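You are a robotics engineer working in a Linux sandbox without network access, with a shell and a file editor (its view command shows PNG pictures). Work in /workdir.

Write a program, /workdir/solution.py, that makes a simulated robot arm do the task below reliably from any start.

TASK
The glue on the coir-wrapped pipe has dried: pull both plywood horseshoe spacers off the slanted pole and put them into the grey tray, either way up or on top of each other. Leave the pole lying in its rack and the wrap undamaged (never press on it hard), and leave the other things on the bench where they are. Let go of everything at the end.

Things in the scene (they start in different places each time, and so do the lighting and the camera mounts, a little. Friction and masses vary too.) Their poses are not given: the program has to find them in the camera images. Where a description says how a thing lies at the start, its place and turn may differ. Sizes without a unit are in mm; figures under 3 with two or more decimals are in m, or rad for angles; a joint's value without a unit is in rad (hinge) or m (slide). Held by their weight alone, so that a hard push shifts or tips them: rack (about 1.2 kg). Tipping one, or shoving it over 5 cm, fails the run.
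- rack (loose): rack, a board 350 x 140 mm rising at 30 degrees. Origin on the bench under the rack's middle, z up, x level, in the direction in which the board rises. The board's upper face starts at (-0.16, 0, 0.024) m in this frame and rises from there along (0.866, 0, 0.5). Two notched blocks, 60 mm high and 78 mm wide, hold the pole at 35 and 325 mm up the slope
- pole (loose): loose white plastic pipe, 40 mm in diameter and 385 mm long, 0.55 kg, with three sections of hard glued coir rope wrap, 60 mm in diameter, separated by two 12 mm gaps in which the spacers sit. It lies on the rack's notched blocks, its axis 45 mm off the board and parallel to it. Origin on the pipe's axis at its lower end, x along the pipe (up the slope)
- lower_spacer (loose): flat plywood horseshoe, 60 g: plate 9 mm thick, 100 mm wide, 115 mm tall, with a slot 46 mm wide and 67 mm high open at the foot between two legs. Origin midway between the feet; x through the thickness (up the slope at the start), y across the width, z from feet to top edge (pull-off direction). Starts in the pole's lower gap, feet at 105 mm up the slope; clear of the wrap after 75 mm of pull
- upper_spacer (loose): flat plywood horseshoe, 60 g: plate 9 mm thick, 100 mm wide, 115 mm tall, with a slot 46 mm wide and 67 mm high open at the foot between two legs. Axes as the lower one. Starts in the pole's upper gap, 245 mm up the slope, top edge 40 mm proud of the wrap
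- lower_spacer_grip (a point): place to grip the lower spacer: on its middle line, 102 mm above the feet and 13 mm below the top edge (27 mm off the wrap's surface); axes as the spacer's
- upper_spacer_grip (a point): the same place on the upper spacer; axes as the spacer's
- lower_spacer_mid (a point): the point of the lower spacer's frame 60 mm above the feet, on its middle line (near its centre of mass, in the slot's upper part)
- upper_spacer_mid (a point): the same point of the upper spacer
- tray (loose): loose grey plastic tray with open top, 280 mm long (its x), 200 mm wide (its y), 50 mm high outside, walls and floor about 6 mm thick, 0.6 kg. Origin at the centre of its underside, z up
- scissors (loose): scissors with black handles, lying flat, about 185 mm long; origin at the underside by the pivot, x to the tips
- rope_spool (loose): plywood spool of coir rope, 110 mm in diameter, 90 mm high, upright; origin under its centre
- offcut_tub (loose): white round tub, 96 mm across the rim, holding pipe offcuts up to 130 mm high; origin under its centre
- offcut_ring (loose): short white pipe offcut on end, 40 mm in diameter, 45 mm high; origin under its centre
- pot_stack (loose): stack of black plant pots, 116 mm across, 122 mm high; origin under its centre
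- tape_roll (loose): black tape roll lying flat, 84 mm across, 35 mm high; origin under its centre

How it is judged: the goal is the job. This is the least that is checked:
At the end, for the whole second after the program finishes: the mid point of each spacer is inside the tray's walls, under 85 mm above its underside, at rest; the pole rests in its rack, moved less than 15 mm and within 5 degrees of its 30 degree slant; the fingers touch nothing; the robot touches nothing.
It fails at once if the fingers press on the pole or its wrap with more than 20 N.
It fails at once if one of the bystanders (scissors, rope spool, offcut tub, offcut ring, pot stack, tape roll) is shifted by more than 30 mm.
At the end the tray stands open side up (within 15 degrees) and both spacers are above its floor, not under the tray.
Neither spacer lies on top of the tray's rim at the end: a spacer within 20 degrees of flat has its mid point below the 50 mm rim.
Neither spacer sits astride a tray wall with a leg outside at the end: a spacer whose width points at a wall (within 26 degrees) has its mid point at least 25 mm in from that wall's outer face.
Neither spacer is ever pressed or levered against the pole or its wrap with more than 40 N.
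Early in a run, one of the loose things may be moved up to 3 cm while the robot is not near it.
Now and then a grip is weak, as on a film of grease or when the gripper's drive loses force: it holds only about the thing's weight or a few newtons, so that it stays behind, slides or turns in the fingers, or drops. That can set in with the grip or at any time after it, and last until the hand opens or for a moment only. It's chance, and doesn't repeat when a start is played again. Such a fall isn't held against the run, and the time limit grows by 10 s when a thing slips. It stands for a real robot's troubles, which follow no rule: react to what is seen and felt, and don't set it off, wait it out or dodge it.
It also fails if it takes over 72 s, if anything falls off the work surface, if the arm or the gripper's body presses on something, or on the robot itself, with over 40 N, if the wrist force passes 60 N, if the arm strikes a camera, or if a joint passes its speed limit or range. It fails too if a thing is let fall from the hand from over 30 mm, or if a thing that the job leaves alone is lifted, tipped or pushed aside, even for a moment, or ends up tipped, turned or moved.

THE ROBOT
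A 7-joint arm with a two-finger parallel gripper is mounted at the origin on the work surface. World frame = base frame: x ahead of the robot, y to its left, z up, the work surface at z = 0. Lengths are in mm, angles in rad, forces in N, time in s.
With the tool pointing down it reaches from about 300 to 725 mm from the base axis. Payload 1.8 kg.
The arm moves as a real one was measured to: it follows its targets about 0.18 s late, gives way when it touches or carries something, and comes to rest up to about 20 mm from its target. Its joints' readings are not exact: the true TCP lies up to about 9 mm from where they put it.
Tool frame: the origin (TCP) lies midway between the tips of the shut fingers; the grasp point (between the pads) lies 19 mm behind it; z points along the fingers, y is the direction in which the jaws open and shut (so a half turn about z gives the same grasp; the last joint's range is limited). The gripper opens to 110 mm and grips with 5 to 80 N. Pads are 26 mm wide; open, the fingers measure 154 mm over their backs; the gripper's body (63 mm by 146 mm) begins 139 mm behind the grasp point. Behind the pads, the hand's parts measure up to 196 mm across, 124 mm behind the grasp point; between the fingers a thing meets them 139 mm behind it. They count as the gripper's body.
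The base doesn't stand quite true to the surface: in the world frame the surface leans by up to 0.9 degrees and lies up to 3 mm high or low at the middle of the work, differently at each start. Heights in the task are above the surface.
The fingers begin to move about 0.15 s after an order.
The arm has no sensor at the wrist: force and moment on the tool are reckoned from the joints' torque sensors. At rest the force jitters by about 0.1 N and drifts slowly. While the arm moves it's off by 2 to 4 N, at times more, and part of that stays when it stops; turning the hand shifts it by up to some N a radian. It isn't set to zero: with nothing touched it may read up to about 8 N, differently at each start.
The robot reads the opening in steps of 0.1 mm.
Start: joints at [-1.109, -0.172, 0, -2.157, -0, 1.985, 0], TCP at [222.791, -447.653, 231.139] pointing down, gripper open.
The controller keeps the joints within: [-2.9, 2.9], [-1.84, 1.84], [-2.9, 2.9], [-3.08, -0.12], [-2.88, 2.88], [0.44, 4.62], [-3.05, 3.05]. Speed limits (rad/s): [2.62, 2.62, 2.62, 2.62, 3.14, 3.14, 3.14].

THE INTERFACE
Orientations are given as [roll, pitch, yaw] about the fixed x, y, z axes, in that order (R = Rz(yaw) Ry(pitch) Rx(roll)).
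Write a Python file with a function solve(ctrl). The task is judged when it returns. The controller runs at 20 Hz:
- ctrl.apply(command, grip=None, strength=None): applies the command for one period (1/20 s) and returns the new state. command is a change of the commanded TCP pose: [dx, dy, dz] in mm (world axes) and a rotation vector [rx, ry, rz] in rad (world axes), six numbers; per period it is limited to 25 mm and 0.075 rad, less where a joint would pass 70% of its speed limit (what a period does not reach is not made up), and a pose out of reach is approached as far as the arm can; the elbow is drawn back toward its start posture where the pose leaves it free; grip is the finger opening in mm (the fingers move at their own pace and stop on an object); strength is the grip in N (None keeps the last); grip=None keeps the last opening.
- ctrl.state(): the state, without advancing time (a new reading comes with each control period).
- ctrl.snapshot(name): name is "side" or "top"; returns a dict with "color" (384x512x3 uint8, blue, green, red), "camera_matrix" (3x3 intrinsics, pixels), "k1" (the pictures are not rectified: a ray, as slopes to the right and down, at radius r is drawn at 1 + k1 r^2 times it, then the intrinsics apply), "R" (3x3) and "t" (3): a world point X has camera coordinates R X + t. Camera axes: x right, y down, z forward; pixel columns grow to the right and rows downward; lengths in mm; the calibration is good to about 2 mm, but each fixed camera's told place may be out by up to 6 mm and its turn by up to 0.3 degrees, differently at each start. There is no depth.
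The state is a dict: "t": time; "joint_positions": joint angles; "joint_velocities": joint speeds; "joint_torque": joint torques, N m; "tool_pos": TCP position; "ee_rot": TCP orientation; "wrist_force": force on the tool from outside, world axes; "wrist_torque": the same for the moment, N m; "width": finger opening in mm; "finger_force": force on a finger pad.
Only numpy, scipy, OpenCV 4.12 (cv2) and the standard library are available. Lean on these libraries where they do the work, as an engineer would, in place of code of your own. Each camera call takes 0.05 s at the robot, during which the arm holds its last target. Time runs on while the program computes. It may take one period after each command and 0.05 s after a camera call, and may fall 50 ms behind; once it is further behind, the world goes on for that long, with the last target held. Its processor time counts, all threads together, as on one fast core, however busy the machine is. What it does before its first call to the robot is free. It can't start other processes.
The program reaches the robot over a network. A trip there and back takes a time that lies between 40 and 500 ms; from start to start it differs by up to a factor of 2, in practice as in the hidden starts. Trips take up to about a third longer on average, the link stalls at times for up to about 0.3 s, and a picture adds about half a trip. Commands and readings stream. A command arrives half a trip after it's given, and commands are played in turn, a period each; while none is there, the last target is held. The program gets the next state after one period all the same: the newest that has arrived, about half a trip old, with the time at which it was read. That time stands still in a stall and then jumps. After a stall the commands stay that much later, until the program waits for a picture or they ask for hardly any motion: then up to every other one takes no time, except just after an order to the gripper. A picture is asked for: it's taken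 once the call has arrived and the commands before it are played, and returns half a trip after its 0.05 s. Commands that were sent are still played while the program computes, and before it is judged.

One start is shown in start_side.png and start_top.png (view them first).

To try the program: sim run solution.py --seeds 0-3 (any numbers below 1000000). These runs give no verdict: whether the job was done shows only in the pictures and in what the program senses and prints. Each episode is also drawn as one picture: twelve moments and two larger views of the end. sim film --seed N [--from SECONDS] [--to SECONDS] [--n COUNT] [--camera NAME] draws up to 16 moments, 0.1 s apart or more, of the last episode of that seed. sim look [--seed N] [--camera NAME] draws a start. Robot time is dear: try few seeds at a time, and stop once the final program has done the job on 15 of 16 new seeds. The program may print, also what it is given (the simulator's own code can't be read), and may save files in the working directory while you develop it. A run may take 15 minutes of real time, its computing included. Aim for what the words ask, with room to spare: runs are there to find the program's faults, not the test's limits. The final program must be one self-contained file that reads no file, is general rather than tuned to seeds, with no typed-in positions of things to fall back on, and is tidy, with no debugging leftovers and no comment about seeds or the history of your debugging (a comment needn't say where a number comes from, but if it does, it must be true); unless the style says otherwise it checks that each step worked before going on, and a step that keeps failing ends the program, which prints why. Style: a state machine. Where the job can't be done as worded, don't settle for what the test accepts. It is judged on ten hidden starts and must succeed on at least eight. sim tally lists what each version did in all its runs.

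View /workdir/start_side.png

View /workdir/start_top.png

```bash
cd /workdir; ls -la; sim --help; sim run --help; sim look --help; sim film --help; nproc; python3 -c "import cv2,scipy,numpy;print(cv2.__version__,scipy.__version__,numpy.__version__)"
```

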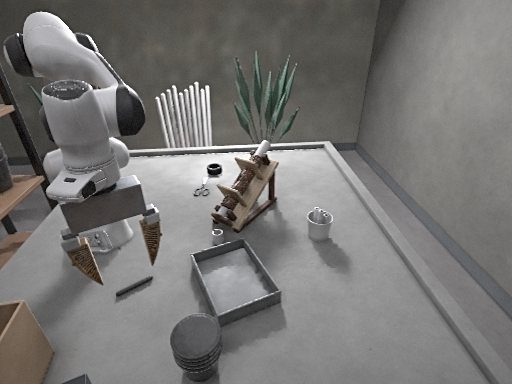

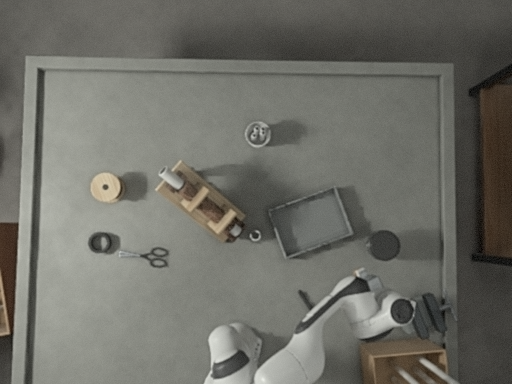

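```text
total 532
drwxr-xr-x  3 agent agent   4096 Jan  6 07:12 .
drwxr-xr-x 23 root  root    4096 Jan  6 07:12 ..
drwxr-xr-x  2 agent agent   4096 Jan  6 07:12 pics
-rw-r--r--  1 agent agent 269050 Jan  1  1970 start_side.png
-rw-r--r--  1 agent agent 261124 Jan  1  1970 start_top.png
usage: sim [-h] {run,look,film,tally} ...

positional arguments:
  {run,look,film,tally}

options:
  -h, --help            show this help message and exit
usage: sim run [-h] [--seeds SEEDS] [--film] program

positional arguments:
  program

options:
  -h, --help     show this help message and exit
  --seeds SEEDS
  --film
usage: sim look [-h] [--seed SEED] [--camera CAMERA]

options:
  -h, --help       show this help message and exit
  --seed SEED
  --camera CAMERA
usage: sim film [-h] [--seed SEED] [--from START] [--to STOP] [--n N]
                [--camera CAMERA]

options:
  -h, --help       show this help message and exit
  --seed SEED
  --from START
  --to STOP
  --n N
  --camera CAMERA
4
4.12.0 1.16.1 2.3.5
```

```bash
cd /workdir; for s in 0 1 2; do sim look --seed $s; done; ls pics; sim tally
```

```text
picture: /workdir/pics/look_1.png
picture: /workdir/pics/look_2.png
picture: /workdir/pics/look_3.png
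look_1.png
look_2.png
look_3.png
no runs yet
```

View /workdir/pics/look_1.png

View /workdir/pics/look_2.png

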